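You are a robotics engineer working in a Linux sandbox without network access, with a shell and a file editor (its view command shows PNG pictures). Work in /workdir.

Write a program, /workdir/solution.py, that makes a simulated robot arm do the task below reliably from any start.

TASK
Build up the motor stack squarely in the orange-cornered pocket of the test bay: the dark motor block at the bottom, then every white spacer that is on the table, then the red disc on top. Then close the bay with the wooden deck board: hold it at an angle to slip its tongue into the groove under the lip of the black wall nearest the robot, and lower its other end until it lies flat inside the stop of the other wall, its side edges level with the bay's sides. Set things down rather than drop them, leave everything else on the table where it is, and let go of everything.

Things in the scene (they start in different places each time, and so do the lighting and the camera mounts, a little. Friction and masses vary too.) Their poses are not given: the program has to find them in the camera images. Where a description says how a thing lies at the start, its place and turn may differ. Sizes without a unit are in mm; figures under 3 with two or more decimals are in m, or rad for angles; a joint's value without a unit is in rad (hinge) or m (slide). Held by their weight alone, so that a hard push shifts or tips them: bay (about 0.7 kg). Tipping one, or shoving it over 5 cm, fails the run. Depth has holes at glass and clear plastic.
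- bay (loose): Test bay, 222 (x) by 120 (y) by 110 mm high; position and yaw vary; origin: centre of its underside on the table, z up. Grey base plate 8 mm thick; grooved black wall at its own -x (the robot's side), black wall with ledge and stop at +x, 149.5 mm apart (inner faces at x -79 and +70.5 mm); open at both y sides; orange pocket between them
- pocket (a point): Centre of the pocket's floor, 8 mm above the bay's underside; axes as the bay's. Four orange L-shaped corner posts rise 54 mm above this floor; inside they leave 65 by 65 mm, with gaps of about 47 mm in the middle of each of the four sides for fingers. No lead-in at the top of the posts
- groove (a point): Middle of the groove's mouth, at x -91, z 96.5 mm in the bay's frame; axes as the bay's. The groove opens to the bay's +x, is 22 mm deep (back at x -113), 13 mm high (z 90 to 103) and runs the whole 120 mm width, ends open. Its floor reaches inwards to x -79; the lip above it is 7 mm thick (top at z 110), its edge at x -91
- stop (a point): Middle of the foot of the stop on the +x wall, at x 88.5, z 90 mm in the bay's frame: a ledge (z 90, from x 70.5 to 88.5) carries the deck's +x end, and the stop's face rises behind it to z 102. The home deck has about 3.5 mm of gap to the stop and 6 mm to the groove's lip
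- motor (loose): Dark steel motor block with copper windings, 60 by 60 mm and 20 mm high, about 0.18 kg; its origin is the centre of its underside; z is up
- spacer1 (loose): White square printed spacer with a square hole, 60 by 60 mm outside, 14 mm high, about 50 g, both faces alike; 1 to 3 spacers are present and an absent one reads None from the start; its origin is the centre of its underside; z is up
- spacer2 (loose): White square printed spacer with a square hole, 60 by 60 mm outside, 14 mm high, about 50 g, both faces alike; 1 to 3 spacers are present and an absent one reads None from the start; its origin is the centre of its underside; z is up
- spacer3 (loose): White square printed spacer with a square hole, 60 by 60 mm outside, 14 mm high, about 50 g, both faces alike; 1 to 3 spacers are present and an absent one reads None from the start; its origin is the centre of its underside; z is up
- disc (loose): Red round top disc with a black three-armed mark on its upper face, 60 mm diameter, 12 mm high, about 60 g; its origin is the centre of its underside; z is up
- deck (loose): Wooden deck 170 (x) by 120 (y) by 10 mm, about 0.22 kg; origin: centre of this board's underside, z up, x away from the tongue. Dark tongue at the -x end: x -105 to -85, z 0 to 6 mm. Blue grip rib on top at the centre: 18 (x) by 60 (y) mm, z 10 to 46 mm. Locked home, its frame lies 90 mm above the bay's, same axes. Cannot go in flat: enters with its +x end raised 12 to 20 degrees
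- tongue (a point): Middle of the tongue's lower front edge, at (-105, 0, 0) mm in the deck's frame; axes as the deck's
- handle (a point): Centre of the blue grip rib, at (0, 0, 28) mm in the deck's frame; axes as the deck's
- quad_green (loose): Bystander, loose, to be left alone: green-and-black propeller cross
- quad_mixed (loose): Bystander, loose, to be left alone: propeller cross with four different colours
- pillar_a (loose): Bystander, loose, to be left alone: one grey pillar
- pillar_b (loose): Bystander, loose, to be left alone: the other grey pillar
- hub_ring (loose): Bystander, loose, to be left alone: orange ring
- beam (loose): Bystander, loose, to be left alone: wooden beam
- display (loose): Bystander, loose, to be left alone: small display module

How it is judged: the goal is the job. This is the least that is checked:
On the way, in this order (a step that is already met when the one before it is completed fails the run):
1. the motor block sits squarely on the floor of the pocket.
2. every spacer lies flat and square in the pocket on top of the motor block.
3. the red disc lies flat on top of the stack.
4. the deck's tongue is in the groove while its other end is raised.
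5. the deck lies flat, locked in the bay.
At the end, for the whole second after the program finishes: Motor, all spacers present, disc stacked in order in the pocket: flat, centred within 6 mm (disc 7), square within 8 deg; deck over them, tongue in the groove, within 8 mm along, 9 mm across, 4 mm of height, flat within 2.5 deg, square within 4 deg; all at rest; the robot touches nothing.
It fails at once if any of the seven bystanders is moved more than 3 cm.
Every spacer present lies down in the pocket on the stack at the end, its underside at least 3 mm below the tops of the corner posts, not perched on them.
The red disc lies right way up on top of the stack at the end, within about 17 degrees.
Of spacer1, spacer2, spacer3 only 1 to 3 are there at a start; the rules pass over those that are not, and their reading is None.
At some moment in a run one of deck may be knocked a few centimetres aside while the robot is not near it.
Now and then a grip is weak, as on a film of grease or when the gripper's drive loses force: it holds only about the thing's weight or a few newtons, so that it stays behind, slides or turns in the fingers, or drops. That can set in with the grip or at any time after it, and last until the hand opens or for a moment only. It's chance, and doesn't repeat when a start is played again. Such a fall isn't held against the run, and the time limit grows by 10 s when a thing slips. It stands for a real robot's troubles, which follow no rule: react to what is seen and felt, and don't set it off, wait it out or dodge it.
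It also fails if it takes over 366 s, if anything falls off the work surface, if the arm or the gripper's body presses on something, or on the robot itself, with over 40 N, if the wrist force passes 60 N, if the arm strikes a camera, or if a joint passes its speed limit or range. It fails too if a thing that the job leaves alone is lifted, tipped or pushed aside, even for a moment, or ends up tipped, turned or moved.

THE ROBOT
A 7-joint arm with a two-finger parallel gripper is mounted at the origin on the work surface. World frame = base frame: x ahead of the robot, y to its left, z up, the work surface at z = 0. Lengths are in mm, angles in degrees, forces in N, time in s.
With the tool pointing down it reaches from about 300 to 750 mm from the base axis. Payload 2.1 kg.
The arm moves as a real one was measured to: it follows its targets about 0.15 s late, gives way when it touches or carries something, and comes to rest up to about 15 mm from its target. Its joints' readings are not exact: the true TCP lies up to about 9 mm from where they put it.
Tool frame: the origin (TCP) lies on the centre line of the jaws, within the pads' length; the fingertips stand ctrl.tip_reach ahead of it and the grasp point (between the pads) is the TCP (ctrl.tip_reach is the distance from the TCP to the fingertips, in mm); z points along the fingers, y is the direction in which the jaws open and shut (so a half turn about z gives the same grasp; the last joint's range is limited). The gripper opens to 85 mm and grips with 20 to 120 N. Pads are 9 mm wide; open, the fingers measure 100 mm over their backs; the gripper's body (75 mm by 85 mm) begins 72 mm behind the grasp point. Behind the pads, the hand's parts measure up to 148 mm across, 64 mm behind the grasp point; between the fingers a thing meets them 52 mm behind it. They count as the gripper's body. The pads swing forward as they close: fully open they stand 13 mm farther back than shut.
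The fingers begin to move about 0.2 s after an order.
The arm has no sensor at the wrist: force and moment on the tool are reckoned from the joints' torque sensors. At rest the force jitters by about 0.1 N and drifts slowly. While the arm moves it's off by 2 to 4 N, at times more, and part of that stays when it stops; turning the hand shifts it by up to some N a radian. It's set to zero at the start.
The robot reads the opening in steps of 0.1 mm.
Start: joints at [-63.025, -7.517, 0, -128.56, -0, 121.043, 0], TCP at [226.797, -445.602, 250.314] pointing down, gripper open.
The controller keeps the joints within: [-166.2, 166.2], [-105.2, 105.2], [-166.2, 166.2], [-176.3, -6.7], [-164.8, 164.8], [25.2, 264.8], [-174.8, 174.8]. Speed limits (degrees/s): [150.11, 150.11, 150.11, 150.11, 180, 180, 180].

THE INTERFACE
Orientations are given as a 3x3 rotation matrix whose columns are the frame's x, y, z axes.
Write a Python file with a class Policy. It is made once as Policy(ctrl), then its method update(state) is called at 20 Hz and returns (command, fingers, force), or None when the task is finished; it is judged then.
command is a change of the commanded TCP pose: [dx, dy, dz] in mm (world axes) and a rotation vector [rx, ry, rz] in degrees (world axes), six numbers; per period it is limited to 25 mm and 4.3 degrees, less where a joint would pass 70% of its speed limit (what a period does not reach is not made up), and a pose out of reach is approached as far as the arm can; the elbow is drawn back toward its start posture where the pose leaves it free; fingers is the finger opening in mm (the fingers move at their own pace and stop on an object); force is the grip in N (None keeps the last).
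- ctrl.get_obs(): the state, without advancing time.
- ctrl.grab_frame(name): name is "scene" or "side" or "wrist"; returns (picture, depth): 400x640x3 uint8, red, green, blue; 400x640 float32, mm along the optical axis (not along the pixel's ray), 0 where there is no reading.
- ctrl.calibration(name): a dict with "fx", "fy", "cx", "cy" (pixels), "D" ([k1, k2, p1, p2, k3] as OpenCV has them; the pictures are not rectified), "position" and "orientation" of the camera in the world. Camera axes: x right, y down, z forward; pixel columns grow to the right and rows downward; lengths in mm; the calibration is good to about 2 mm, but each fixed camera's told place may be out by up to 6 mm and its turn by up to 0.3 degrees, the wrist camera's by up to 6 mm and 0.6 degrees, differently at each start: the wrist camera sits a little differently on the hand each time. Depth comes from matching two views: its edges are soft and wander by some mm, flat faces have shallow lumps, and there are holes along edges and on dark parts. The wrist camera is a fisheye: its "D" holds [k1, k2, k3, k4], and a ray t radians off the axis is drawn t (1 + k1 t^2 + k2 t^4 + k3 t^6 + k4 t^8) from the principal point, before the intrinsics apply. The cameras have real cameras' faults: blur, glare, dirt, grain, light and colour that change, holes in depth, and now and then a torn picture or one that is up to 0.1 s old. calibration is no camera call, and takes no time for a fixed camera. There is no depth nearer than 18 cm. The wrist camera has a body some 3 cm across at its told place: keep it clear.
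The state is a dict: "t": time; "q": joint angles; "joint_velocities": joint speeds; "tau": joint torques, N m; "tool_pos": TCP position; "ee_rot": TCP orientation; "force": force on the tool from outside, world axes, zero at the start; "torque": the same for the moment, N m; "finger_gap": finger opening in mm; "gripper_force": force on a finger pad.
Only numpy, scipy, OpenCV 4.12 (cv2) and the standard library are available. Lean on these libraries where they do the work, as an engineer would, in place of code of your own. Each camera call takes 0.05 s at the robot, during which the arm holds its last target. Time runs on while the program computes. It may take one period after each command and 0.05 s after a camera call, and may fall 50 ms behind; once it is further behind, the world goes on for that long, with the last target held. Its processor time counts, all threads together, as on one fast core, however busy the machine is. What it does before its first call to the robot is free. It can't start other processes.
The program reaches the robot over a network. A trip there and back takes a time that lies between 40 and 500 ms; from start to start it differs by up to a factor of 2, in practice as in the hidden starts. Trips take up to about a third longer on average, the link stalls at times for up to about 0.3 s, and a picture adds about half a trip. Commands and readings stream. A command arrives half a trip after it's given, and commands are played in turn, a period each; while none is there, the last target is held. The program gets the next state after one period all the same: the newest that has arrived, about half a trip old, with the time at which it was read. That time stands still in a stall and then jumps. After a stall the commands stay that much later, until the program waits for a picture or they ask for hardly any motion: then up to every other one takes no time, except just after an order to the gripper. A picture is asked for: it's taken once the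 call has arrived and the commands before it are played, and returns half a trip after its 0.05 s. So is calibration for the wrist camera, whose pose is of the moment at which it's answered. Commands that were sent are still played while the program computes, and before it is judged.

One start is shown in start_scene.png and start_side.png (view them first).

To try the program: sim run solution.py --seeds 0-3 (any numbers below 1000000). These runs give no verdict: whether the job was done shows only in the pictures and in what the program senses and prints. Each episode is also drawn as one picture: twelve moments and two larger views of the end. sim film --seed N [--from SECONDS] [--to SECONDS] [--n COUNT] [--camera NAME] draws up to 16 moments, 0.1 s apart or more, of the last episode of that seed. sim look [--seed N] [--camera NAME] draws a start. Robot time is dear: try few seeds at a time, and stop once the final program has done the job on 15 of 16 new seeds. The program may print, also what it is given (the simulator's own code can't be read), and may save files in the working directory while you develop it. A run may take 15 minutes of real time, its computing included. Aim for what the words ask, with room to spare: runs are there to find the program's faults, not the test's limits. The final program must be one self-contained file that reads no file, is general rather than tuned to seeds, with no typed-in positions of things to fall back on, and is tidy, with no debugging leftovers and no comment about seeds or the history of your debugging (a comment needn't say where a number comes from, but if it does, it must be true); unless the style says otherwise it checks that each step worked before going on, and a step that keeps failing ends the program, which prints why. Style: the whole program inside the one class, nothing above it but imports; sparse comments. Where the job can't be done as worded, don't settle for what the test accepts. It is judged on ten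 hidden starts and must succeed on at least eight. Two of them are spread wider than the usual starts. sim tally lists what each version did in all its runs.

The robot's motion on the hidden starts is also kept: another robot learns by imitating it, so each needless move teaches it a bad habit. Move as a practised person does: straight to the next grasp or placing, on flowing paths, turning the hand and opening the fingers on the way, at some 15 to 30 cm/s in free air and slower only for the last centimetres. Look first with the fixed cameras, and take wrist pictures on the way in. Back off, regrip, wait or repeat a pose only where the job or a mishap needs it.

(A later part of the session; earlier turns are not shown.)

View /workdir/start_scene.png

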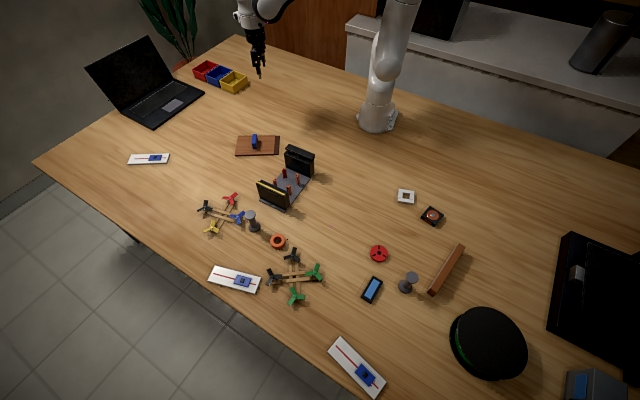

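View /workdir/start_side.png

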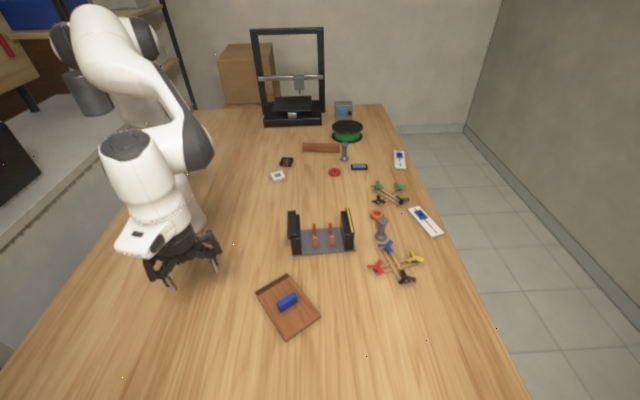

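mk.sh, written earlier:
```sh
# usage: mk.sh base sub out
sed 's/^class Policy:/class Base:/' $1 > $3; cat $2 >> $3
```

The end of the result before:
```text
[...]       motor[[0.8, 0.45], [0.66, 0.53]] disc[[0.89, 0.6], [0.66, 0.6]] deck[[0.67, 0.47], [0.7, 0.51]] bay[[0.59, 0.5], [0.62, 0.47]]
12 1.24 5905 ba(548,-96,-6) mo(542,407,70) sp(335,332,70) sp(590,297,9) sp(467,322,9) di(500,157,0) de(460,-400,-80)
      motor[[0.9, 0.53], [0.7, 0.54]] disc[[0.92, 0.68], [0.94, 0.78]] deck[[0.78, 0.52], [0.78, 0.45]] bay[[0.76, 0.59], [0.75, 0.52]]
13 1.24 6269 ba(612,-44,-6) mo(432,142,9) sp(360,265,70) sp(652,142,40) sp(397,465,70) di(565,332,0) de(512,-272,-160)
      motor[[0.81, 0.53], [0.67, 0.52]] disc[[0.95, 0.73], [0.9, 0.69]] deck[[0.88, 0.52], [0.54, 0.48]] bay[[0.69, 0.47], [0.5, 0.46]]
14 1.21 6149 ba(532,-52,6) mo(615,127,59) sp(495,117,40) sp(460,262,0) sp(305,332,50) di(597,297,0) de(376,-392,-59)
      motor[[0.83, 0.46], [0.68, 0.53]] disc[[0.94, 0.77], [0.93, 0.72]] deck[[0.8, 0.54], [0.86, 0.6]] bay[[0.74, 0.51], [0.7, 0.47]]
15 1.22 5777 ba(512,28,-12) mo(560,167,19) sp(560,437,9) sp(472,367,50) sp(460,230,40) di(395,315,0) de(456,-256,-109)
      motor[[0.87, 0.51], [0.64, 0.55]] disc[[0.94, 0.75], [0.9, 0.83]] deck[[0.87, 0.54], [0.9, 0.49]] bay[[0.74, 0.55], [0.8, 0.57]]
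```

```bash
cd /workdir; python3 - <<'E'
from ed import edit
edit('solution.py','''        self.bay = self.loose.pop("bay")[0]
''','''        bay = self.loose.pop("bay")[0]
        fits = [self.fit(view, "bay", bay, (8, 8, 0.1, 6, 0.1, 0.1), searches=(3, 2, 1.5))[1] for view in views]
        self.bay = self.nudged(bay, np.mean([self.difference(T, bay) for T in fits], axis=0))
''','(0.45 if large else 0.66)','(0.66 if kind == "spacer" else 0.5)')
E
cat > wrap.txt <<'E'

import pickle,os
class Policy(Base):
    def __init__(s,c):
        s.log=[];s.fits=[];np.set_printoptions(precision=1,suppress=True,linewidth=200);super().__init__(c)
    def six(s,T):return np.r_[T[:3,3],Rotation.from_matrix(T[:3,:3]).as_euler('ZYX',degrees=True)]
    def update(s,st):
        try:r=super().update(st)
        except Exception:
            import traceback;print(traceback.format_exc());r=None
        s.log.append((st,s.trail[-1],s.sent,s.trim.copy(),s.opening))
        if r is None:
            fn='/workdir/data/cap_%s.pkl'%os.urandom(4).hex(); print('FILE',fn)
            for f in s.fits:f[0].image=f[0].image.astype('f2');f[0].points=f[0].points.astype('f4')
            pickle.dump((s.log,s.fits),open(fn,'wb'))
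        return r and s.fault(r)
    def fault(s,r):return r
    def fit(s,v,k,g,sp,others=(),*a,**kw):
        q,T=super().fit(v,k,g,sp,others,*a,**kw)
        if hasattr(v,'hand'):
            s.fits.append((v,k,T,others,q,s.state['t'],g));inv=np.linalg.inv
            print('%5.1f %-6s q%.2f d'%(s.state['t'],k,q),s.six(inv(g)@T),*(() if k=='bay' else ('hand',s.six(np.diag([1,-1,-1,1])@inv(v.hand)@T),'gap %.1f'%s.state['finger_gap']) if s.carried else ('bay',s.six(inv(s.bay)@T))))
        return q,T
    def lower(s,*a,**k):
        r=yield from super().lower(*a,**k);print('%5.1f   lower'%s.state['t'],np.round(r,1));return r
E
cat > show.py <<'E'
import sys,pickle,numpy as np,cv2
from solution import Policy
from dbg import *
from plot import plot
P=Policy(None);L,F=pickle.load(open(f'data/r{sys.argv[1]}.pkl','rb'));o=[];G={}
lo,hi=map(float,sys.argv[2:4]) if len(sys.argv)>2 else (0,999)
for f in F:
    if lo<=f[5]<=hi:G.setdefault(id(f[0]),[]).append(f)
for g in G.values():
    v=g[0][0];v.image=v.image.astype('f4');g=list({f[1]:f for f in sorted(g,key=lambda f:f[4])}.values());ks=[f[1] for f in g]
    im=overlay(P,v,[(f[1],f[2]) for f in g],[t for t in g[-1][3] if t[0] not in ks],380);cv2.putText(im,'%.1f '%g[0][5]+' '.join('%s %.2f'%(f[1],f[4]) for f in g),(5,15),0,.5,(255,255,255));o.append(im)
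if o:sheet(o[:20],'pics/a.png',5)
t=np.array([l[0]['t'] for l in L]);H=[P.frame(l[0]['ee_rot'],l[0]['tool_pos']) for l in L];m=(t>=lo)&(t<=hi)
E=np.array([min((P.difference(H[k],L[max(k-j,0)][1]) for j in range(0,11)),key=np.linalg.norm) for k in range(len(L))])
plot([(n,t[m],np.array(y)[m]) for n,y in [('z',[(h[2,3],l[1][2,3]) for h,l in zip(H,L)]),('err',np.clip(E[:,:3],-5,5)),('rot',np.clip(E[:,3:],-2,2)),('F',[l[0]['force'] for l in L]),('gap',[(l[0]['finger_gap'],l[0]['gripper_force']) for l in L]),('speed',np.linalg.norm(np.gradient([l[1][:3,3] for l in L],axis=0),axis=1)*20)]],'pics/b.png',H=170)
E
sh mk.sh solution.py wrap.txt dev.py; python3 run.py dev.py 1-2 r; python3 show.py 1
```

View /workdir/pics/a.png

View /workdir/pics/b.png

```text
seed 1: ran (49.31 s, 1.15 s of it while the program computed)
  peaks (forces smoothed over 0.04 s; joint_speed as a share of its limit): {'wrist_N': 11.77, 'joint_speed': 0.34}
  printed:
      6.2 motor  q0.81 d [-1.  -0.2  0.   1.1 -0.  -0. ] bay [173.9 232.5  -0.    0.9   0.    0. ]
     10.4 bay    q0.87 d [-0.  -6.6 -0.  -0.4 -0.  -0. ]
     10.4 motor  q0.90 d [ 2.8 -4.2 -0.   0.   0.  -0. ] hand [  1.   -4.2 -21.7   0.    0.2   0. ] gap 57.4
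     13.0   lower -2.8
     13.7 motor  q0.59 d [-0.2 -0.3 -0.   1.5 -0.  -0. ] bay [-0.2 -0.3  8.   1.5 -0.  -0. ]
     17.5 spacer q0.98 d [ 0.2 -1.   0.  -1.   0.   0. ] bay [ 29.9 522.    0.1  29.2   0.    0. ]
     22.7 bay    q0.79 d [-0.1  0.3  0.   0.   0.  -0. ]
     22.7 spacer q0.61 d [ 1.3  0.1  0.  -0.  -0.  -0. ] hand [ -0.9  -4.1 -20.   -0.    0.2  -0. ] gap 57.1
     25.1   lower -2.3
     25.9 spacer q0.75 d [-2.   0.4 -0.   0.2  0.  -0. ] bay [-2.   0.4 28.   0.2  0.  -0. ]
     28.5 disc   q0.87 d [ 0.1  0.9  0.  -0.   0.  -0. ] bay [ -5.5 308.2   0.1  -9.9   0.    0. ]
     32.5 bay    q0.86 d [-0.4 -1.1 -0.  -0.3 -0.  -0. ]
     32.5 disc   q0.92 d [ 1.6 -0.5 -0.   0.   0.   0. ] hand [ -0.5  -4.6 -19.1   0.    0.2  -0.1] gap 56.6
     34.6   lower -1.0
     35.4 disc   q0.74 d [-1.2  0.6 -0.   0.   0.  -0. ] bay [-1.2  0.6 42.   0.   0.  -0. ]
     38.0 deck   q0.77 d [ 0.1  3.1  0.  -1.9 -0.  -0. ] bay [-138.2 -307.5   -0.   -71.4    0.    -0. ]
     42.8 bay    q0.75 d [ 3.8  8.3  0.   0.1 -0.   0. ]
     42.8 deck   q0.81 d [-0.7  2.4 -0.3  0.7 -0.  -0.3] hand [  2.6  -3.9 -35.2 -89.3  -0.1  -0.2] gap 15.0
     46.1   lower -1.6
     47.8 bay    q0.68 d [ 0.4  1.   0.   0.3  0.  -0. ]
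     47.8 deck   q0.82 d [-2.3 -1.1 -0.1 -0.1  0.1 -0.1] bay [-2.7 -2.1 89.8 -0.3  0.1 -0.1]
    The stack is built and the bay is closed.
seed 2: ran (54.38 s, 1.09 s of it while the program computed)
  peaks (forces smoothed over 0.04 s; joint_speed as a share of its limit): {'wrist_N': 12.54, 'joint_speed': 0.42}
  printed:
      6.5 motor  q0.81 d [ 0.2  1.7 -0.  -1.1  0.  -0. ] bay [-225.3  240.5   -0.1   26.8   -0.    -0. ]
     11.1 bay    q0.68 d [ 7.  -5.5 -0.  -1.6 -0.  -0. ]
     11.1 motor  q0.94 d [ 2.   1.1 -0.  -0.   0.  -0. ] hand [  0.3   1.1 -21.9  -0.    0.3   0. ] gap 57.4
     12.5   lower 51.0
    The motor caught 51 mm above its seat.
     13.6 bay    q0.72 d [ 0.3  0.1 -0.   0.1 -0.   0. ]
     13.6 motor  q0.93 d [ 0.2  0.  -0.   0.   0.  -0. ] hand [  0.5   1.1 -21.9   0.    0.3   0. ] gap 57.4
     16.2   lower -2.3
     17.0 motor  q0.69 d [-2.  -0.  -0.   0.8 -0.   0. ] bay [-2.  -0.   8.   0.8 -0.   0. ]
     19.5 spacer q1.00 d [-0.4  1.9  0.  -0.2 -0.   0. ] bay [ 15.6 220.4   0.   60.1  -0.   -0. ]
     23.3 bay    q0.74 d [-0.  -0.5 -0.  -0.5  0.  -0. ]
     23.3 spacer q0.91 d [ 0.1 -0.9  0.  -0.1 -0.1 -0. ] hand [ -2.    0.2 -19.   -0.1   0.2  -0.2] gap 56.9
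     25.6   lower 1.1
     26.4 spacer q0.91 d [ 0.4 -0.5  0.  -0.4 -0.   0. ] bay [ 0.4 -0.5 28.  -0.4 -0.   0. ]
     29.1 spacer q1.00 d [-0.4 -0.5  0.   1.5 -0.   0. ] bay [-152.2  272.9    0.    32.2   -0.    -0. ]
     33.6 bay    q0.74 d [-0.1  0.1  0.   0.3  0.   0. ]
     33.6 spacer q0.87 d [ 2.8  0.3  0.   0.  -0.  -0. ] hand [  0.7   0.5 -19.8   0.    0.2  -0.1] gap 59.3
     36.1   lower -4.8
     37.0 spacer q0.93 d [-2.4 -0.4  0.   0.  -0.   0. ] bay [-2.4 -0.4 42.   0.  -0.   0. ]
     39.8 disc   q0.87 d [-0.7  0.4  0.  -0.  -0.   0. ] bay [-24.4 343.8   0.   10.5  -0.   -0. ]
     44.1 bay    q0.72 d [ 0.1 -0.1 -0.  -0.   0.   0. ]
     44.1 disc   q0.99 d [ 2.5 -0.   0.   0.  -0.   0. ] hand [  1.2   0.5 -18.4   0.    0.2  -0. ] gap 56.6
     46.0   lower -1.2
     46.8 disc   q0.64 d [-1.2 -0.  -0.   0.1  0.  -0. ] bay [-1.2 -0.  56.   0.1  0.  -0. ]
     49.7 deck   q0.45 d [-1.3  7.3  0.  12.1 -0.   0. ] bay [  90.3 -447.7    0.1  154.6    0.    -0. ]
    Giving up: the fingers did not close on the deck
seed 1 drawn, picture: /workdir/pics/film_23_1.png
seed 2 drawn, picture: /workdir/pics/film_23_2.png
2 run
```

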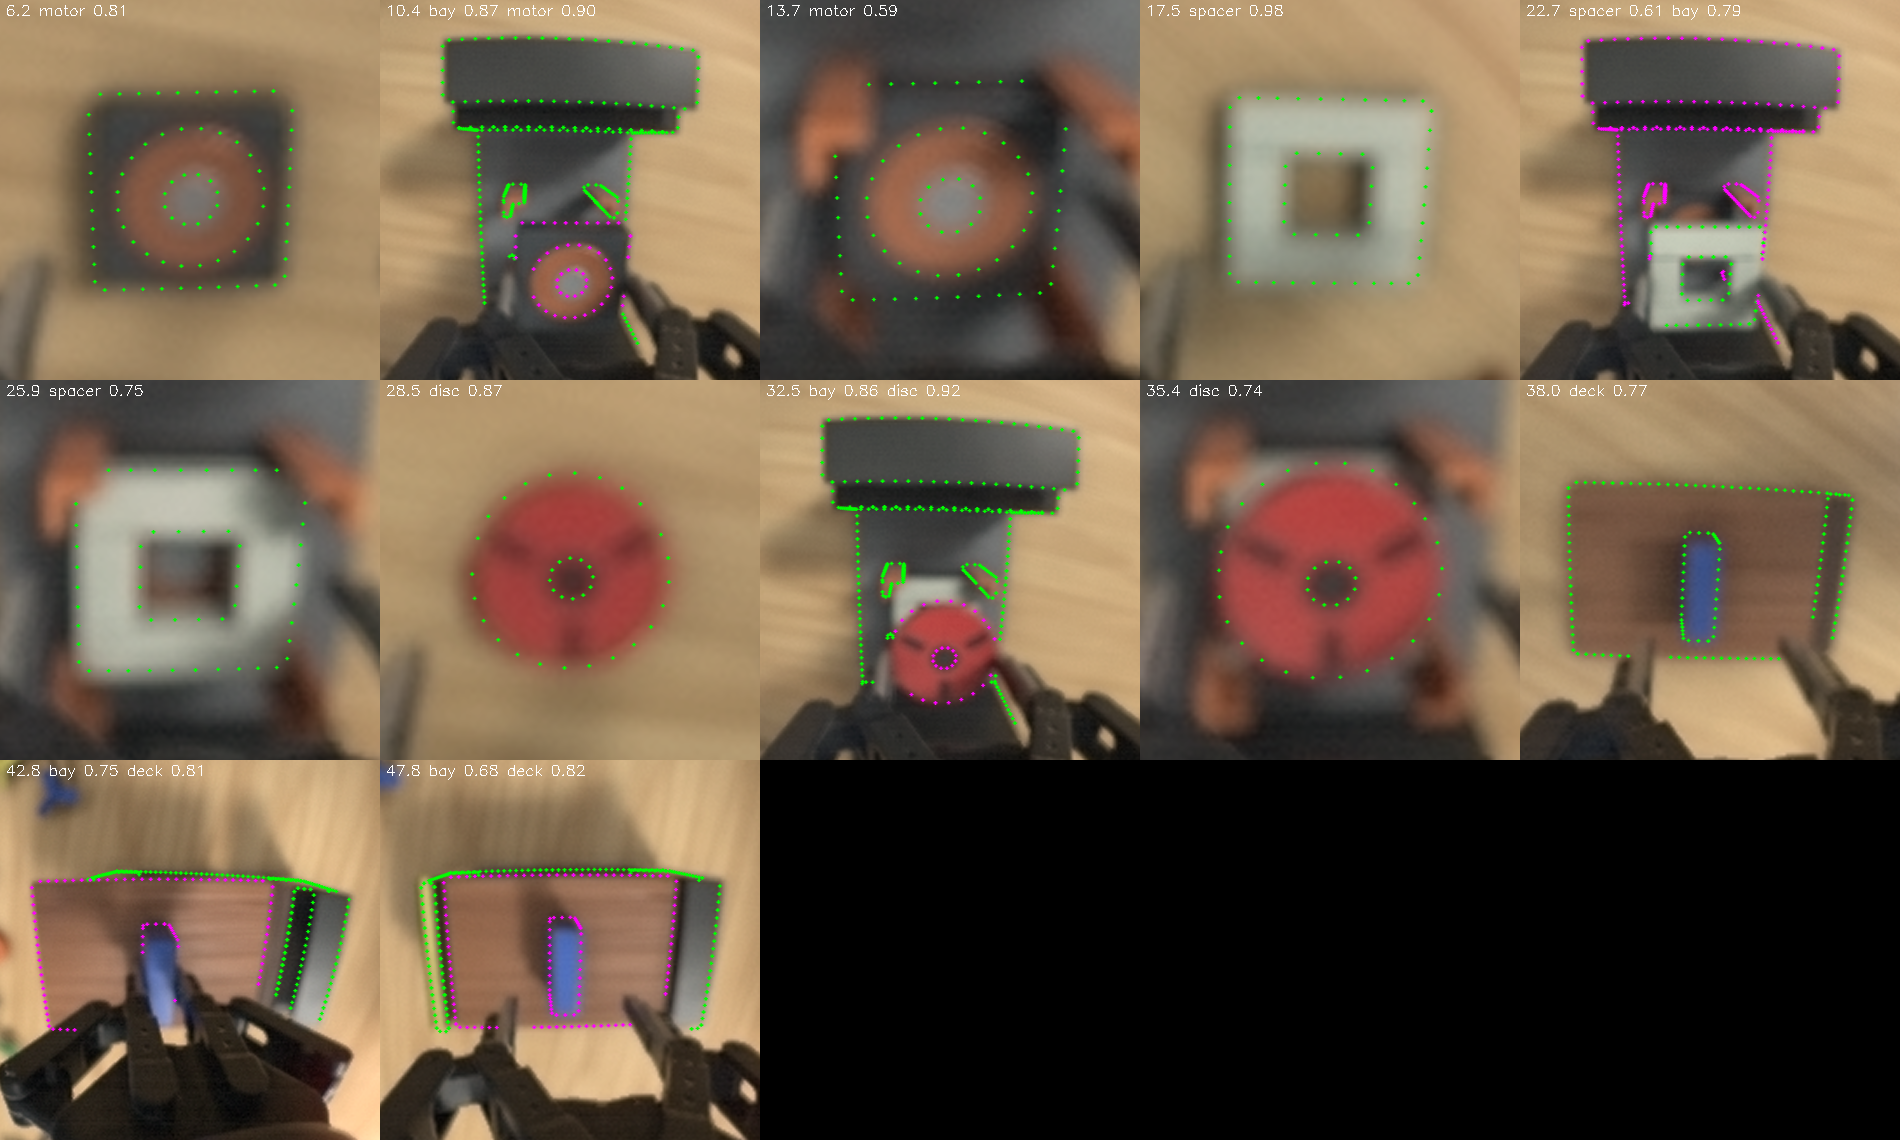

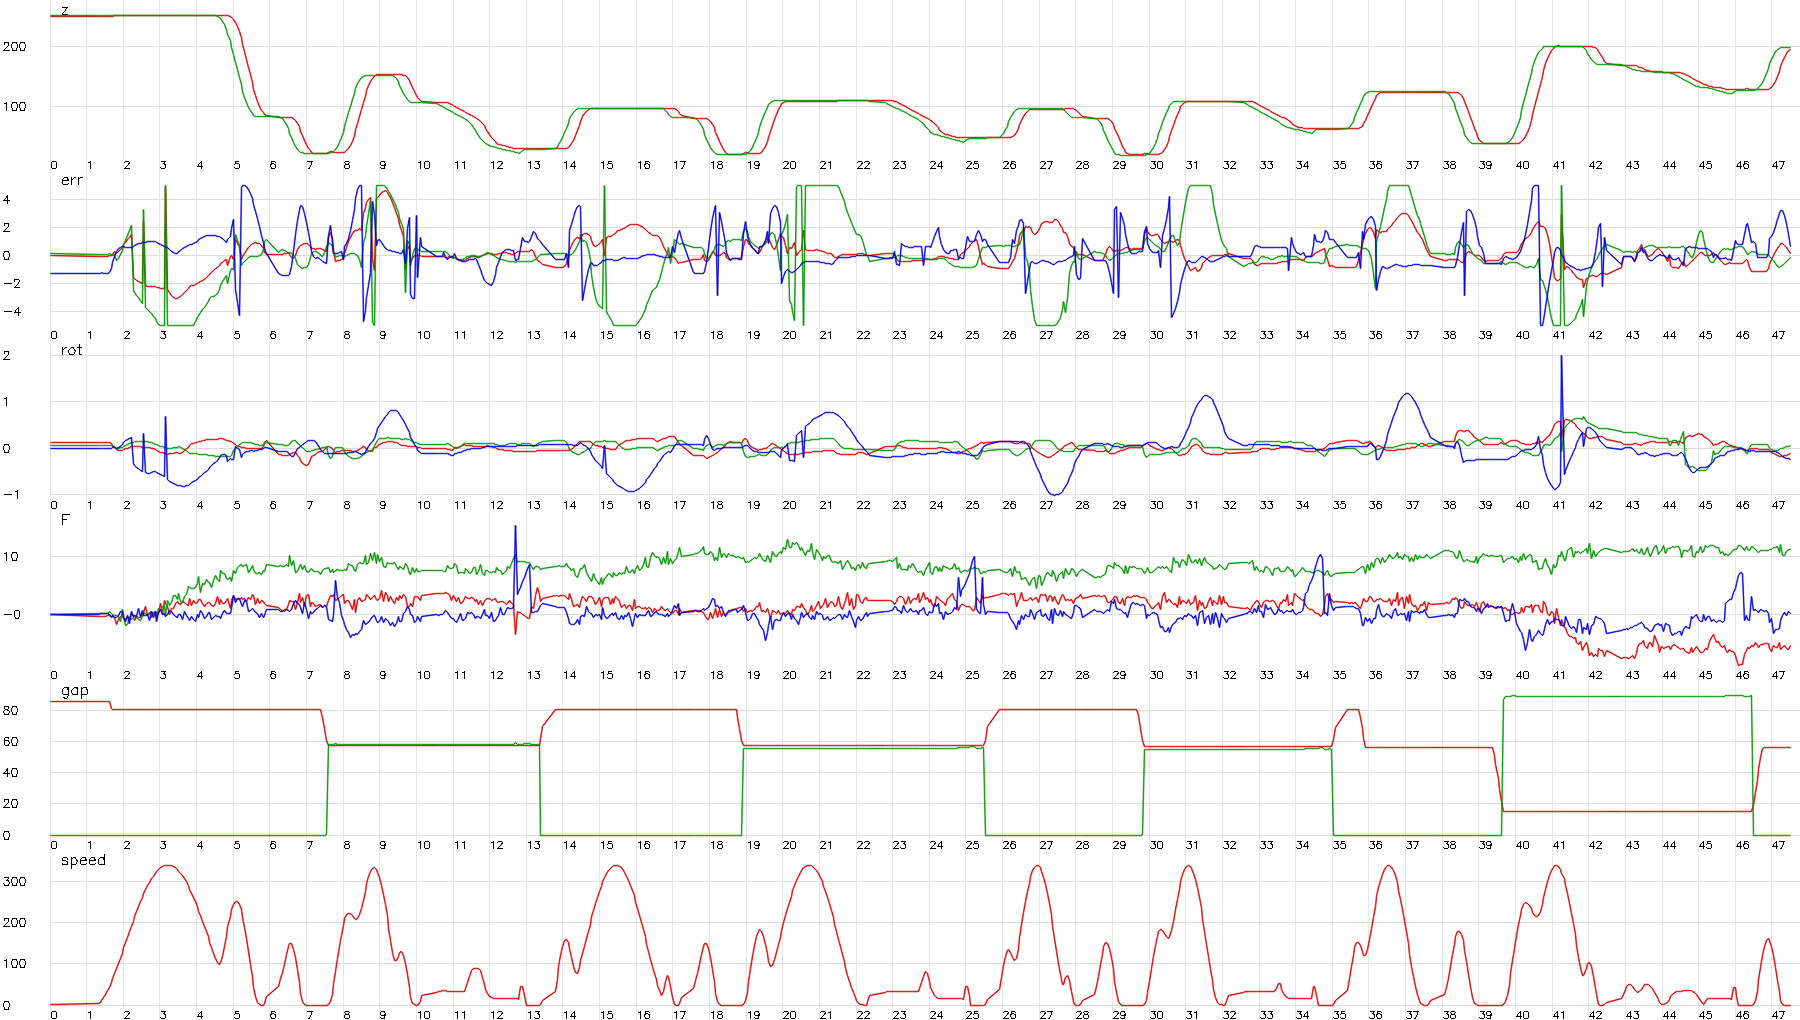

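```bash
cd /workdir; python3 show.py 2; cp pics/a.png pics/c.png; python3 show.py 2 6 18; python3 -c "
import pickle,numpy as np
from solution import *
np.set_printoptions(precision=2,suppress=True)
for s in (1,2):
  L,F=pickle.load(open(f'data/r{s}.pkl','rb'))
  for f in F:
    v=f[0]
    if f[1]!='bay':h=np.linalg.inv(v.fix)@v.hand;print(s,round(f[5],1),f[1],v.hand[:3,3],Policy.difference(v.hand,h)[2:5])
"
```

View /workdir/pics/c.png

View /workdir/pics/b.png

```text
1 6.2 motor [627.58 160.04  79.05] [-4.32  0.64  1.02]
1 10.4 motor [ 504.14 -105.46  103.85] [-4.07  0.63  0.77]
1 13.7 motor [ 501.02 -108.52   26.75] [-4.09  0.55  0.8 ]
1 17.5 spacer [434.53 411.18  77.14] [-4.19  0.02  1.19]
1 22.7 spacer [ 505.06 -108.22  105.9 ] [-4.    0.51  0.77]
1 25.9 spacer [ 502.67 -107.42   45.46] [-4.04  0.57  0.72]
1 28.5 disc [441.39 196.8   77.95] [-3.65  0.29  0.97]
1 32.5 disc [ 504.75 -108.5   104.93] [-4.11  0.59  0.77]
1 35.4 disc [ 502.13 -108.14   60.16] [-4.06  0.58  0.74]
1 38.0 deck [ 417.31 -432.11  119.42] [-4.73  0.74  0.45]
1 42.8 deck [ 526.83 -108.27  163.43] [-5.67  0.05  0.64]
1 47.8 deck [ 501.08 -108.45  193.07] [-4.09  0.27  0.65]
2 6.5 motor [354.58 292.36  81.99] [-2.87 -0.24  0.73]
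2 11.1 motor [547.84  21.38 102.64] [-4.26  0.16  0.75]
2 13.6 motor [551.5   13.94 106.48] [-4.65  0.21  0.78]
2 17.0 motor [550.18  14.41  26.8 ] [-3.84  0.18  0.84]
2 19.5 spacer [599.2  236.49  76.92] [-4.94  0.15  0.97]
2 23.3 spacer [554.15  14.09 104.76] [-4.37  0.19  0.75]
2 26.4 spacer [553.25  13.74  47.77] [-3.98  0.17  0.75]
2 29.1 spacer [444.59 315.25  78.43] [-3.77 -0.16  0.78]
2 33.6 spacer [554.01  13.71 105.01] [-4.28  0.14  0.73]
2 37.0 spacer [550.17  14.69  56.6 ] [-4.    0.16  0.76]
2 39.8 disc [582.17 359.42  75.79] [-5.27 -0.03  0.99]
2 44.1 disc [553.51  14.74 103.71] [-4.37  0.18  0.75]
2 46.8 disc [550.73  15.15  73.32] [-4.13  0.17  0.76]
2 49.7 deck [ 523.77 -376.59  119.42] [-4.92  0.46  0.46]
```

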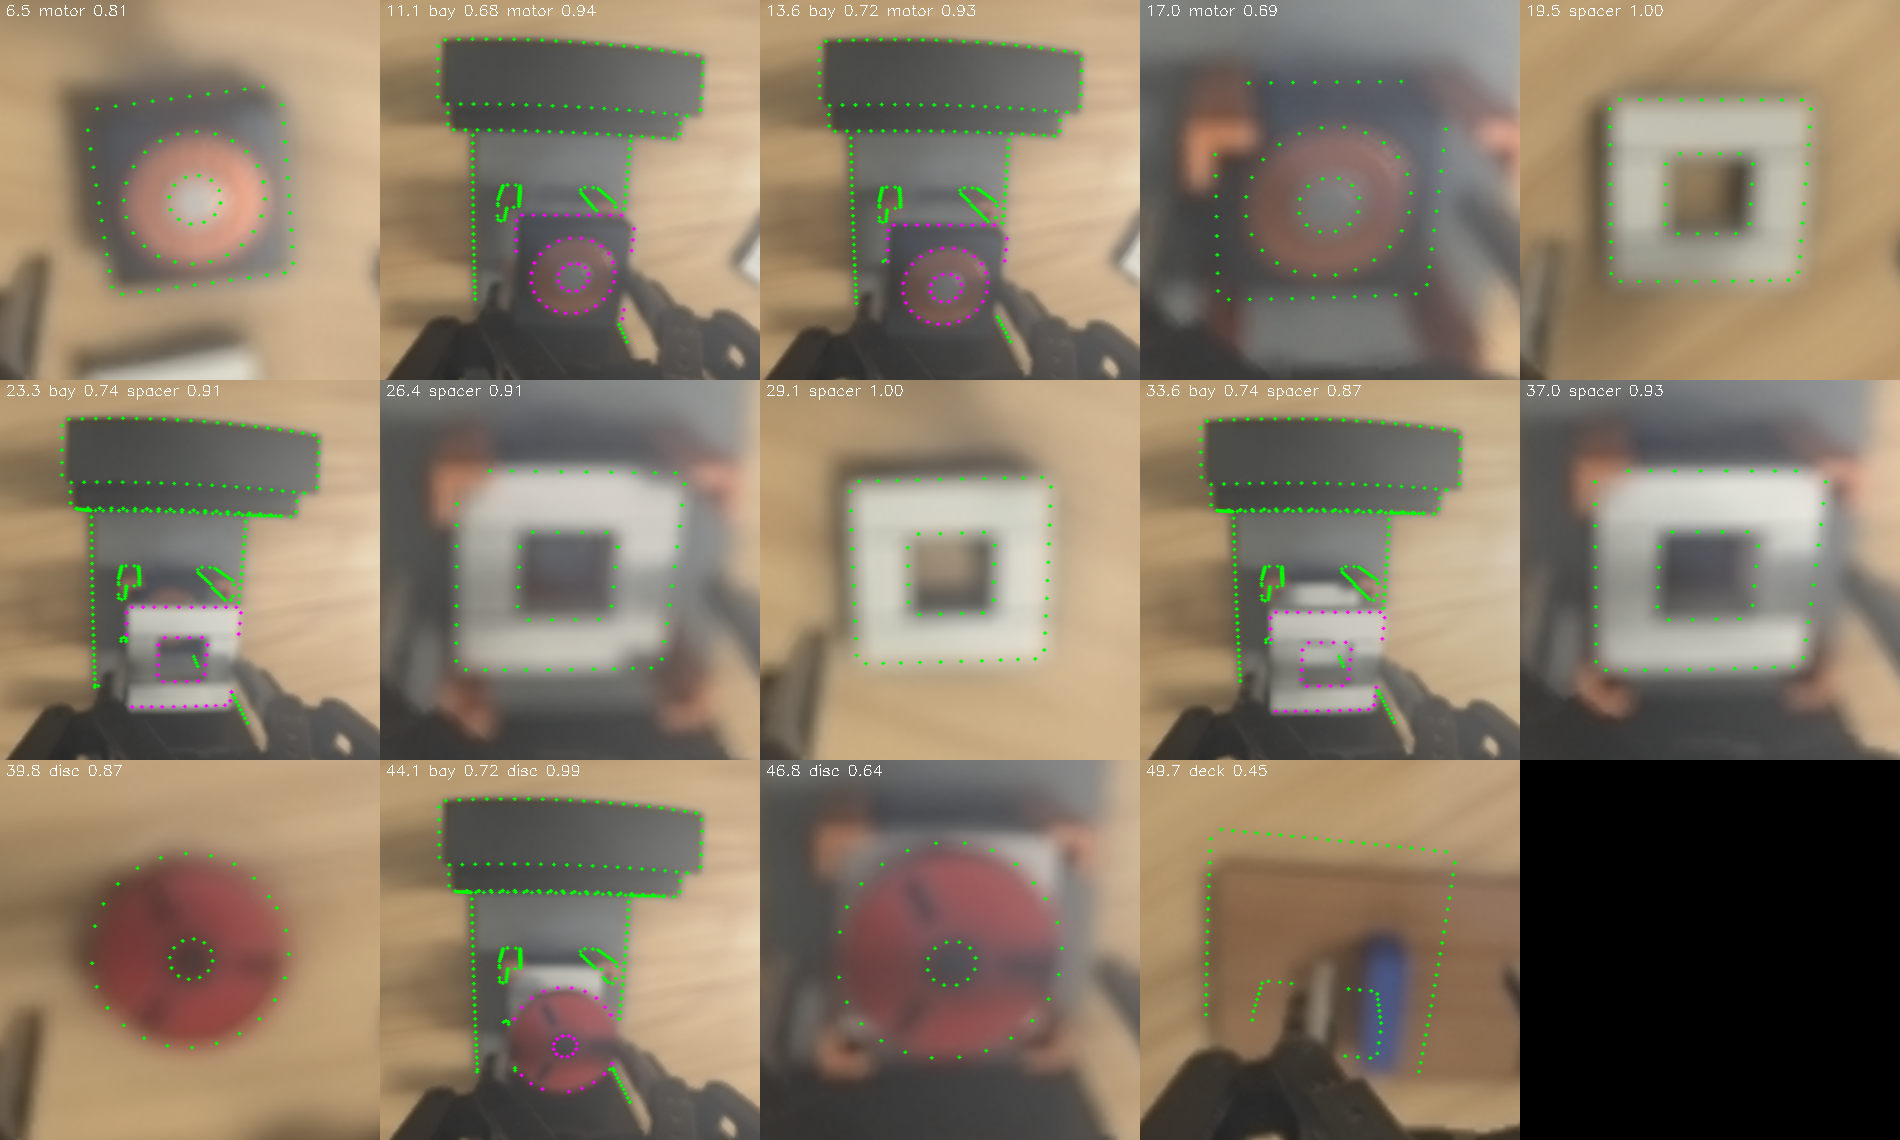

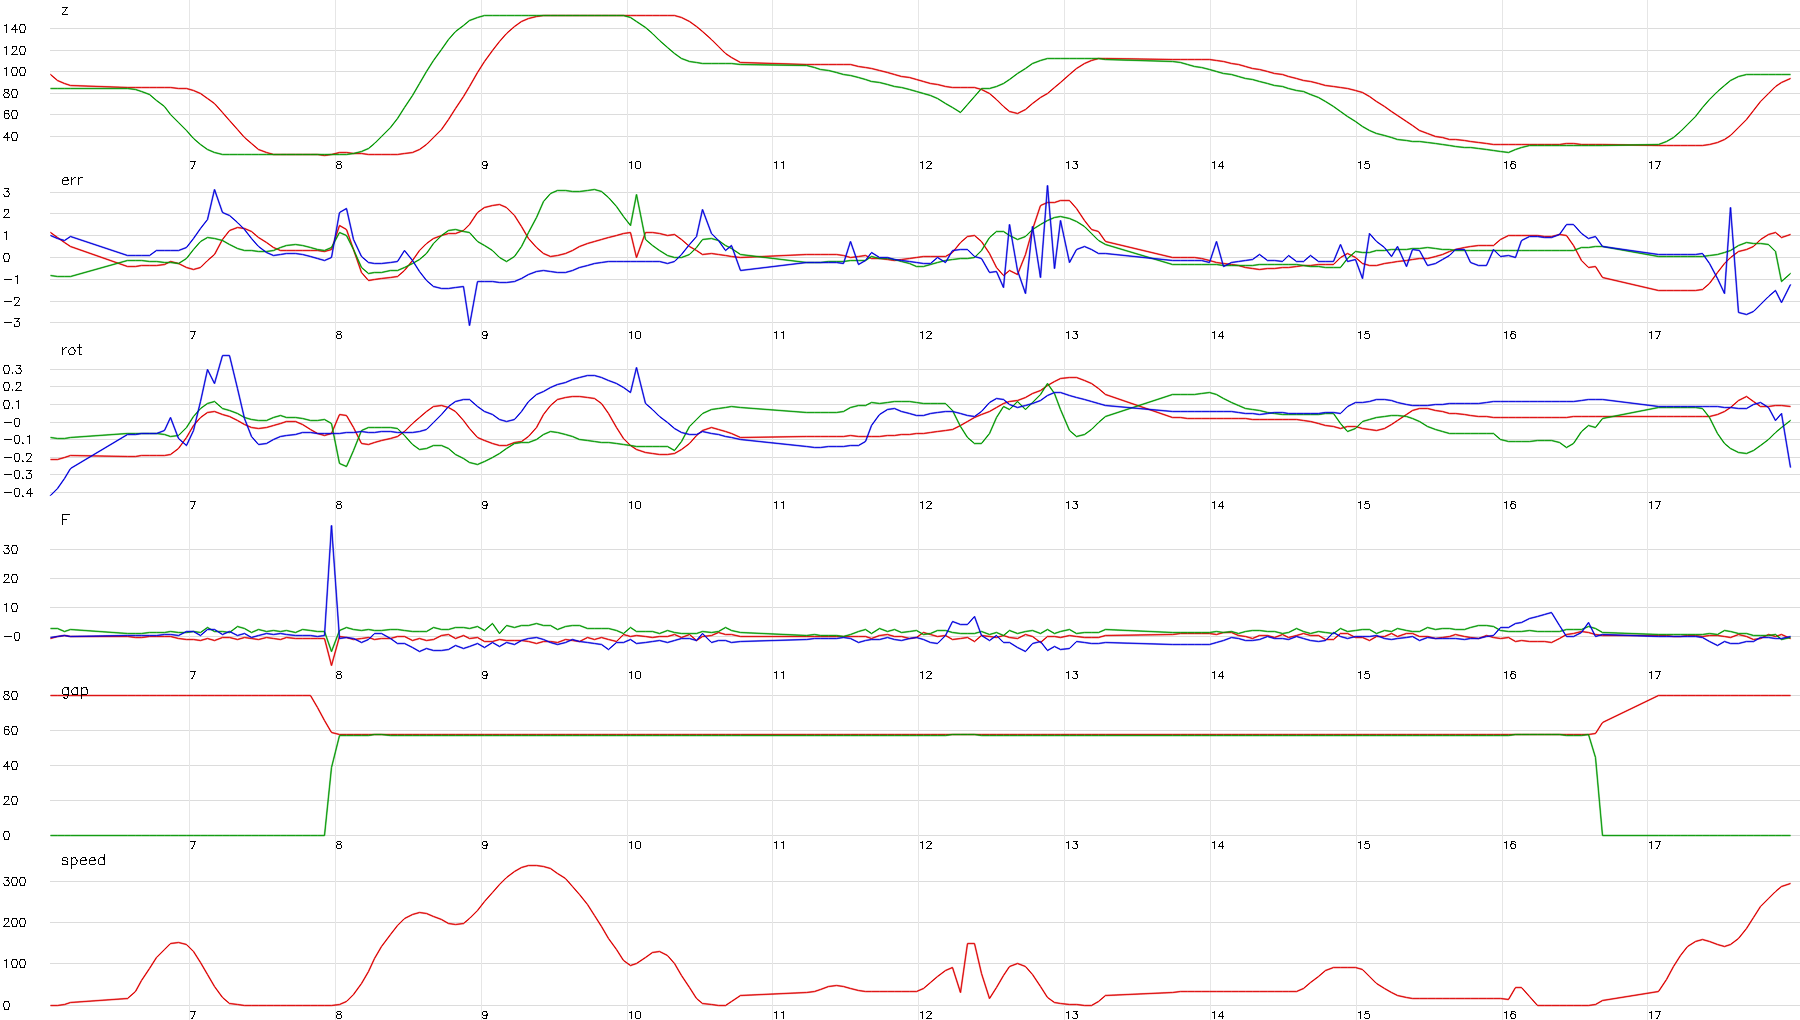

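```bash
cd /workdir; python3 - <<'E'
import pickle
L,F=pickle.load(open('data/r2.pkl','rb'))
print([(round(l[0]['t'],1),round(l[0]['finger_gap'],1),round(l[0]['gripper_force'],1)) for l in L if 30<l[0]['t']<37][::5])
from ed import edit
s=open('solution.py').read()
def cut(a,b,new):
    global s
    i=s.index(a);j=s.index(b,i);s=s[:i]+new+s[j:]
cut("    def install(","    def release(",'''    def install(self, kind, T):
        home = T
        for _ in range(self.TRIES):
            try:
                yield from self.pick(kind, T)
                yield from self.close_bay() if kind == "deck" else self.stack_up(kind)
                return
            except self.Mishap as why:
                print(f"{self.state['t']:.0f} s: {why}.")
            spot = self.state["tool_pos"].copy()
            yield from self.brake()
            if self.holding():
                spot = yield from self.put_back(home)
            T = yield from self.search(kind, spot)
            if self.seated(kind, T):
                return
        raise self.Mishap(f"the {kind} is not in place after {self.TRIES} tries")

    def seat(self, kind):
        return self.LEDGE if kind == "deck" else self.FLOOR + sum(self.HEIGHT[k] for k in self.stack)

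    def seated(self, kind, T):
        x, y, z, *turn = self.difference(np.linalg.inv(self.bay) @ T, self.pose(z=self.seat(kind)))
        period = self.SYMMETRY[kind]
        skew = abs((turn[2] + period / 2) % period - period / 2)
        limits = (6.5, 6.5, 3, 2, 3) if kind == "deck" else (5, 5, 4, 6, 7)
        return np.all(np.abs([x, y, z, np.hypot(*turn[:2]), skew]) < limits)

    # Picking up

    def pick(self, kind, T):
        opening, self.grip, back = (56.0, 90.0, 90) if kind == "deck" else (80.0, 50.0, 65)
        yield from self.travel(self.goal_for(self.grasp(kind, T) @ self.pose(z=-back)), opening)
        view = yield from self.look()
        turns = np.arange(-36, 37, 9)
        choices = {"deck": (turns, turns + 180), "disc": ([0],)}.get(kind, (turns,))
        seen, T = max((self.spot(view, kind, T, 80 if kind == "deck" else 36, yaws) for yaws in choices), key=lambda hit: hit[0])
        if seen < 0.45:
            raise self.Mishap(f"the {kind} is not where it was seen")
        hand = self.grasp(kind, T, keep_turn=True)
        above, there = (self.goal_for(np.linalg.inv(view.fix) @ hand @ self.pose(z=z)) for z in (10 - back, 0))
        yield from self.move(above, there, overlap=0.85 if np.linalg.norm(above - self.goal) < 22 else 0.55)
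        self.free = np.zeros(6)
        yield
        yield from self.work_fingers(0.0)
        if self.state["gripper_force"] < 0.3 * self.grip:
            print(f"The grip on the {kind} feels weak; gripping again.")
            yield from self.work_fingers(opening)
            yield from self.work_fingers(0.0)
        self.free = np.ones(6)
        if abs(self.state["finger_gap"] - self.WIDTH[kind] + 3) > 6:
            raise self.Mishap(f"the fingers did not close on the {kind}")
        self.carried, self.load, self.held = kind, self.WEIGHT[kind], np.linalg.inv(hand) @ T

    def grasp(self, kind, T, keep_turn=False):
        """The hand pose on a thing that has room around it and needs little turning."""
        obstacles, options = self.obstacles(), []
        for turn in {"deck": (-90, 90), "disc": range(0, 360, 10)}.get(kind, range(0, 360, 90)):
            tips = T @ self.tool([0, 0, self.GRASP_HEIGHT[kind] - 10, turn, 0, 0])
            x, y, z, yaw, pitch, roll = self.goal_for(tips)
            hand = self.tool([x, y, z, yaw, np.clip(pitch, -15, 15), roll]) @ self.pose(y=-self.jaw_offset, z=-10)
            if abs(yaw - np.degrees(np.arctan2(y, x))) < 160:
                turning = abs(yaw - self.goal[3]) * (4 if keep_turn else 0.5) + abs(yaw - self.heading(self.bay)) / 2
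                options.append((turning + 4 * abs(roll) + 12 * max(0, 16 - self.room(hand, obstacles)), hand))
        return min(options, key=lambda option: option[0])[1]

    def holding(self):
        return self.carried is not None and self.state["finger_gap"] > self.WIDTH[self.carried] - 12

    # Placing

    def placing(self, place):
        """The goal that brings the carried thing to a pose in the bay's frame."""
        return self.goal_for(np.linalg.inv(self.fix) @ self.bay @ place @ np.linalg.inv(self.held))

    def carry_to(self, place):
        """Hover at place, and measure the carried thing and the bay in one picture."""
        kind = self.carried
        if -self.held[2, 2] < np.cos(np.radians(10)):
            raise self.Mishap(f"the {kind} sits crooked in the fingers")
        yield from self.travel(self.placing(place))
        view = yield from self.look()
        T = view.hand @ self.held
        if not self.refit_bay(view, [(kind, T)]):
            raise self.Mishap("the bay cannot be made out")
        spread = (3, 5, 1, 2, 0.5, 2) if kind == "deck" else (4, 4, 0.3, 0.5, 0.3, 0.1)
        seen, T = self.fit(view, kind, T, spread, self.surroundings(view))
        if seen < 0.4:
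            raise self.Mishap(f"the {kind} has turned in the fingers")
        self.held, self.fix = np.linalg.inv(view.hand) @ T, view.fix
        self.jaw_offset = np.clip(self.held[1, 3], -7, 7)

    def stack_up(self, kind):
        seat = self.pose(z=self.seat(kind))
        for shift in ((0, 0), (0, 0), (2, 0), (-2, 0), (0, 2), (0, -2)):
            yield from self.carry_to(self.pose(z=self.POST_TOP + 24))
            mouth = self.POST_TOP - seat[2, 3]
            short = yield from self.lower(self.placing(seat @ self.pose(*shift)), mouth)
            if short < 4:
                break
            print(f"The {kind} caught {short:.0f} mm above its seat; lining up again.")
            if abs(short - mouth) < 6:
                self.held[2, 3] += short - mouth
        else:
            raise self.Mishap(f"the {kind} does not go into the pocket")
        yield from self.release(80.0)
        view = yield from self.look(self.fix, settle=0)
        seen, T = self.fit(view, kind, self.bay @ seat, (3, 3, 0.3, 3, 0.1, 0.1), self.surroundings(view), (3, 2, 1.5))
        if seen < 0.45 or not self.seated(kind, T):
            raise self.Mishap(f"the {kind} does not look seated")

    def tongue_at(self, x, rise, tilt):
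        return self.pose(x, 0, self.LEDGE + rise, pitch=-tilt) @ self.pose(x=105)

    def close_bay(self):
        for _ in range(3):
            yield from self.unhook()
            yield from self.carry_to(self.tongue_at(-62, 16, 15))
            self.free = np.zeros(6)
            way = (-80, 4, 15), (-103, 1.8, 15), (-105, 1.5, 7), (-105.5, 2, 0)
            yield from self.move(*(self.placing(self.tongue_at(*w)) for w in way), speed=50)
            if (yield from self.lower(self.placing(self.tongue_at(-105.5, 0, 0)))) < 3:
                break
            print("The deck does not lie down; lining up again.")
        else:
            yield from self.unhook()
            raise self.Mishap("the deck does not go home")
        yield from self.release(56.0)
        yield from self.move(self.goal + (0, 0, 70, 0, 0, 0))
        view = yield from self.look()
        T = self.bay @ self.pose(z=self.LEDGE)
        self.refit_bay(view, [("deck", T)])
        seen, T = self.fit(view, "deck", T, (5, 5, 1, 3, 1, 1), self.surroundings(view))
        if seen < 0.45 or not self.seated("deck", T):
            raise self.Mishap("the deck does not look locked")

    def unhook(self):
        """Draw the held deck's tongue out of the groove, if it is in there."""
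        x, y, z = self.apply(np.linalg.inv(self.bay) @ self.fix @ self.hand() @ self.held, (-105, 0, 0))
        if -118 < x < -82 and abs(y) < 60 and abs(z - self.LEDGE) < 12:
            way = (x, 2, 12), (-78, 4, 15)
            yield from self.move(*(self.placing(self.pose(y=y) @ self.tongue_at(*w)) for w in way), speed=50)
        self.free = np.ones(6)

''')
cut("    def fingers_at_rest(","    # Keeping clear",'''    def work_fingers(self, opening):
        self.opening, start, last = opening, self.state, self.state
        for _ in range(40):
            yield
            if self.state["t"] > last["t"] + 0.03:
                gap = self.state["finger_gap"]
                if abs(gap - last["finger_gap"]) < 0.3 and abs(gap - start["finger_gap"]) > 3:
                    return
                last = self.state

    # After a mishap

    def brake(self):
        step = self.goal_for(self.trail[-1]) - self.goal_for(self.trail[-2])
        self.free = np.ones(6)
        for share in (0.85, 0.65, 0.4, 0.15):
            self.goal = self.goal + share * step
            yield

    def put_back(self, home):
        """Set the carried thing down where it first lay, and return where it left the hand."""
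        with suppress(self.Mishap):
            there = self.goal_for(self.grasp(self.carried, home))
            if self.carried == "deck":
                there[3] = self.heading(home @ np.linalg.inv(self.held))
            yield from self.travel(there + (0, 0, 55, 0, 0, 0))
            yield from self.lower(there, mouth=25)
            yield from self.release(80.0)
        return self.state["tool_pos"].copy()

    def search(self, kind, spot):
        """Find a thing that got away near spot, be it flat on the table, in its seat or leaning on something."""
        if self.state["finger_gap"] > 10 and self.opening == 0:
            yield from self.release(80.0)
        self.carried, self.load = None, 0.0
        for _ in range(3):
            near_bay = self.distance(spot[None], self.bay, self.BOUNDS["bay"])[0] < 90
            yaw = self.heading(self.bay) if near_bay and kind != "deck" else self.goal[3]
            height = (130 if kind == "deck" else 100) + 65 * near_bay
            yield from self.travel(np.r_[self.apply(self.pose(*spot[:2], height, yaw), (30, 0, 0)), yaw, 0, 0], 80.0)
            view = yield from self.look(settle=0.5)
            if near_bay and self.refit_bay(view):
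                self.fix = view.fix
            hits = []
            for frame, reach, tilt in [(self.bay @ self.pose(z=self.seat(kind)), 4, 0.3), (self.pose(*spot[:2]), 70, 0.1),
                                       *((T, 45, 1.0) for T in self.new_faces(view, kind, spot))]:
                seen, T = self.spot(view, kind, frame, reach, range(0, self.SYMMETRY[kind], 9), tilt)
                if T[2, 2] > 0.6 and not self.known(T):
                    hits.append((seen * self.support(view, kind, T) * (0.9 if tilt == 1 else 1), T))
            score, T = max(hits, key=lambda hit: hit[0], default=(0, None))
            if score > 0.33:
                return T
            found = [T for T in self.locate(self.fixed_views(), kind) if not self.known(T)]
            spot = found[0][:3, 3] if found and np.linalg.norm(found[0][:3, 3] - spot) > 20 else self.bay[:3, 3]
        raise self.Mishap(f"the {kind} cannot be found lying where it can be picked up")

    def known(self, T):
        return any(np.linalg.norm((T - other)[:3, 3]) < 20 for _, other in self.lying()) or \\
            any(np.linalg.norm((T - other)[:3, 3]) < 8 for _, other in self.stacked())

    def new_faces(self, view, kind, spot):
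        """Poses for a thing whose top would be a flat patch of depth that nothing known accounts for."""
        points = view.points[(view.points[:, 2] > 7) & (np.linalg.norm(view.points[:, :2] - spot[:2], axis=1) < 190)]
        for other, T in [("bay", self.bay), *self.stacked(), *self.lying()]:
            for solid in self.shapes[other]:
                points = points[self.distance(points, T, (solid.low.min(0), solid.top.max(0))) > 7]
        points = points[cKDTree(self.clutter).query(points)[0] > 15]
        random, radius = np.random.default_rng(0), 100 if kind == "deck" else 40
        for _ in range(3):
            if len(points) < 40:
                return
            patches = []
            for centre in random.choice(points, 60):
                near = np.linalg.norm(points - centre, axis=1) < radius
                normal = np.cross(*(random.choice(points[near], 2) - centre))
                patches.append(near & (np.abs((points - centre) @ normal) < 2 * np.linalg.norm(normal)))
            patch = max(patches, key=np.sum)
            if patch.sum() < 30:
                return
            centre = points[patch].mean(0)
            normal = np.linalg.svd(points[patch] - centre, full_matrices=False)[2][2]
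            lean = Rotation.align_vectors(normal * np.sign(normal[2]), (0, 0, 1))[0]
            yield self.frame(lean.as_matrix(), centre) @ self.pose(z=-self.HEIGHT[kind])
            points = points[~patch]

    def support(self, view, kind, T):
        """The share of the depth readings across a thing's top that agree with its pose."""
        top = np.linalg.inv(T @ self.pose(z=self.HEIGHT[kind]))
        points, eye = self.apply(top, view.points), self.apply(top, view.T[:3, 3])
        out = np.abs(eye + (points - eye) * (eye[2] / (eye[2] - points[:, 2:])))[:, :2].max(1)
        inner, outer = {"deck": (38, 55), "spacer": (16, 26)}.get(kind, (0, 20))
        across = (out > inner) & (out < outer)
        return np.sum(np.abs(points[across, 2]) < 4) / max(across.sum(), 20)

''')
cut("    def path(","    # Models:",'''    @staticmethod
    def duration(leg, speed=300.0):
        length, angle = np.linalg.norm(leg[:3]), np.linalg.norm(leg[3:])
        return max(1.7 * length / speed, np.sqrt(length / 110), angle / 41, np.sqrt(angle / 40), 0.3)

    def blend(self, legs):
        """Sum minimum-jerk legs (change, begin, span); where they overlap in time the corner is rounded."""
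        times = np.arange(self.DT, max(begin + span for _, begin, span in legs) + self.DT, self.DT)[:, None]
        return self.goal + sum(leg * self.ease((times - begin) / span) for leg, begin, span in legs)

    def follow(self, path):
        for goal in path:
            self.goal = goal
            yield
            if self.carried and not self.holding():
                raise self.Mishap(f"the {self.carried} slipped out of the fingers")

    def move(self, *goals, speed=300.0, overlap=0.5):
        legs, end, last = [], 0.0, 0.0
        for leg in np.diff([self.goal, *goals], axis=0):
            span = self.duration(leg, speed)
            legs.append((leg, end - overlap * min(span, last), span))
            end, last = legs[-1][1] + span, span
        yield from self.follow(self.blend(legs))

    def arcs(self, goal):
        up = np.eye(6)[2]
        across = (goal - self.goal) * (1 - up)
        for height in max(self.goal[2], goal[2]) + np.arange(0, 130, 16):
            rise, fall = up * (height - self.goal[2]), up * (goal[2] - height)
            rising, crossing, falling = map(self.duration, (rise, across, fall))
            for lead, glide, tail in ((0.25, 0.75, 0), (0.25, 0, 0.25), (0.45, 0, 0.4)):
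                begin, span = lead * rising * (rise[2] > 3), max(falling, glide * crossing)
                end = max(begin + crossing + tail * falling * (fall[2] < -3), 0.8 * rising + span)
                yield self.blend([(rise, 0, rising), (across, begin, crossing), (fall, end - span, span)])

    def travel(self, goal, opening=None):
        """Go to goal on the lowest arc that clears what stands in the way, setting the fingers en route."""
        obstacles = self.obstacles()
        ends = [(g, self.room(self.tool(g), obstacles)) for g in (self.goal, goal)]

        def clear(p):
            needed = min(20, *(room - 3 + 0.2 * np.linalg.norm(p[:2] - g[:2]) for g, room in ends))
            return np.linalg.norm(np.delete(p - self.goal, 2)) < 3 or self.room(self.tool(p), obstacles) > needed

        for path in self.arcs(goal):
            if all(map(clear, path[::2])):
                break
        yield from self.follow(path[:len(path) // 2])
        self.opening = opening or self.opening
        yield from self.follow(path[len(path) // 2:])

    def lower(self, seat, mouth=None):
        """Go down until something bears the load, slowly past a mouth that far above seat; returns the height left."""
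        start, speed, forces = self.goal.copy(), 0.0, [self.state["force"][2]]
        self.free[2] = 0
        while (left := self.goal[2] - seat[2]) > -13:
            limit, lined_up = 18 + 5 * max(left - 3, 0), 1.0
            if mouth is not None:
                limit = min(limit, 28 + 6 * max(abs(left - mouth + 2) - 7, 0))
                lined_up = self.ease((start[2] - self.goal[2]) / max(start[2] - seat[2] - mouth - 3, 5))
            speed = min(speed + 300 * self.DT, limit, 90)
            goal = start + (seat - start) * lined_up
            goal[2] = self.goal[2] - speed * self.DT
            yield from self.follow([goal])
            forces.append(self.state["force"][2])
            if forces[-1] - np.median(forces) > 3 and self.state["tool_pos"][2] - self.trail[-9][2, 3] > 0.8:
                break
        height = self.state["tool_pos"][2]
        yield from self.follow(np.linspace(self.goal, np.r_[self.goal[:2], height - 1, self.goal[3:]], 4)[1:])
        return height - seat[2]

''')
cut("    def match(","        scores = []",'''    def surroundings(self, view):
        return [*view.gripper, ("bay", self.bay), *self.stacked()]

    def refit_bay(self, view, others=()):
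        seen, bay = self.fit(view, "bay", self.bay, (10, 10, 0.3, 5, 0.1, 0.1), [*view.gripper, *self.stacked(), *others],
                             (10, 5, 3, 2, 1.5))
        if seen > 0.35:
            self.bay = bay
        return seen > 0.35

    def spot(self, view, kind, frame, reach, yaws, tilt=0.1):
        """Find a thing in a wrist picture, resting on frame's x-y plane within reach of its origin."""
        back = np.linalg.inv(frame)
        local = SimpleNamespace(image=view.image, lens=view.lens, T=back @ view.T, gripper=[(k, back @ T) for k, T in view.gripper])
        _, T = next(self.match(local, kind, (0, 0, 0), reach, yaws, 5 if kind == "deck" else 3))
        return self.fit(view, kind, frame @ T, (5, 5, 0.2, 5, tilt, tilt), self.surroundings(view), (4, 2.5, 2, 1.5))

    def match(self, view, kind, centre, reach, yaws, cell):
        """Correlate drawings of a thing with the picture around centre; yields (score, pose), best first."""
        eye, level = view.T[:3, 3], np.add(centre, [0, 0, self.HEIGHT[kind]])
        n = round({"bay": 190, "deck": 130}.get(kind, 45) / cell)
        reach = np.round(np.broadcast_to(reach, 2) / cell)
        x, y = np.meshgrid(*(np.arange(-r - n, r + n + 1) * cell for r in reach))
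        grid = np.dstack([x, y, 0 * x]) + level
        picture = np.minimum(self.sample(view, self.pixels(view, grid)), 2.5)
        picture[self.cast(view.gripper, eye, grid.reshape(-1, 3)).reshape(x.shape) >= 0] = 1
        mix = np.float32([[1, -1, 0], [0, -0.6, 0.6], [0.25, 0.25, 0.1]])
        picture = cv2.transform(picture, mix)
''')
open('solution.py','w').write(s)
edit('solution.py',"from itertools","from contextlib import suppress\nfrom itertools","FLOOR, POST_TOP = 8.0, 62.0","FLOOR, POST_TOP, LEDGE = 8.0, 62.0, 90.0\n    TRIES = 5",
"""self.loose[kind].pop(0))
""","""self.loose[kind].pop(0))
                self.stack.append(kind)
""","colours=image[v, u])","gripper=[])","[self.sent] * 12","[self.sent] * 14","self.trail[:8]","self.trail[:10]","self.trail[8], self.trail[2]","self.trail[10], self.trail[4]")
edit('wrap.txt',"if hasattr(v,'hand'):","if hasattr(v,'hand') and hasattr(v,'points'):")
E
sh mk.sh solution.py wrap.txt dev.py; python3 run.py dev.py 2-5 r
```

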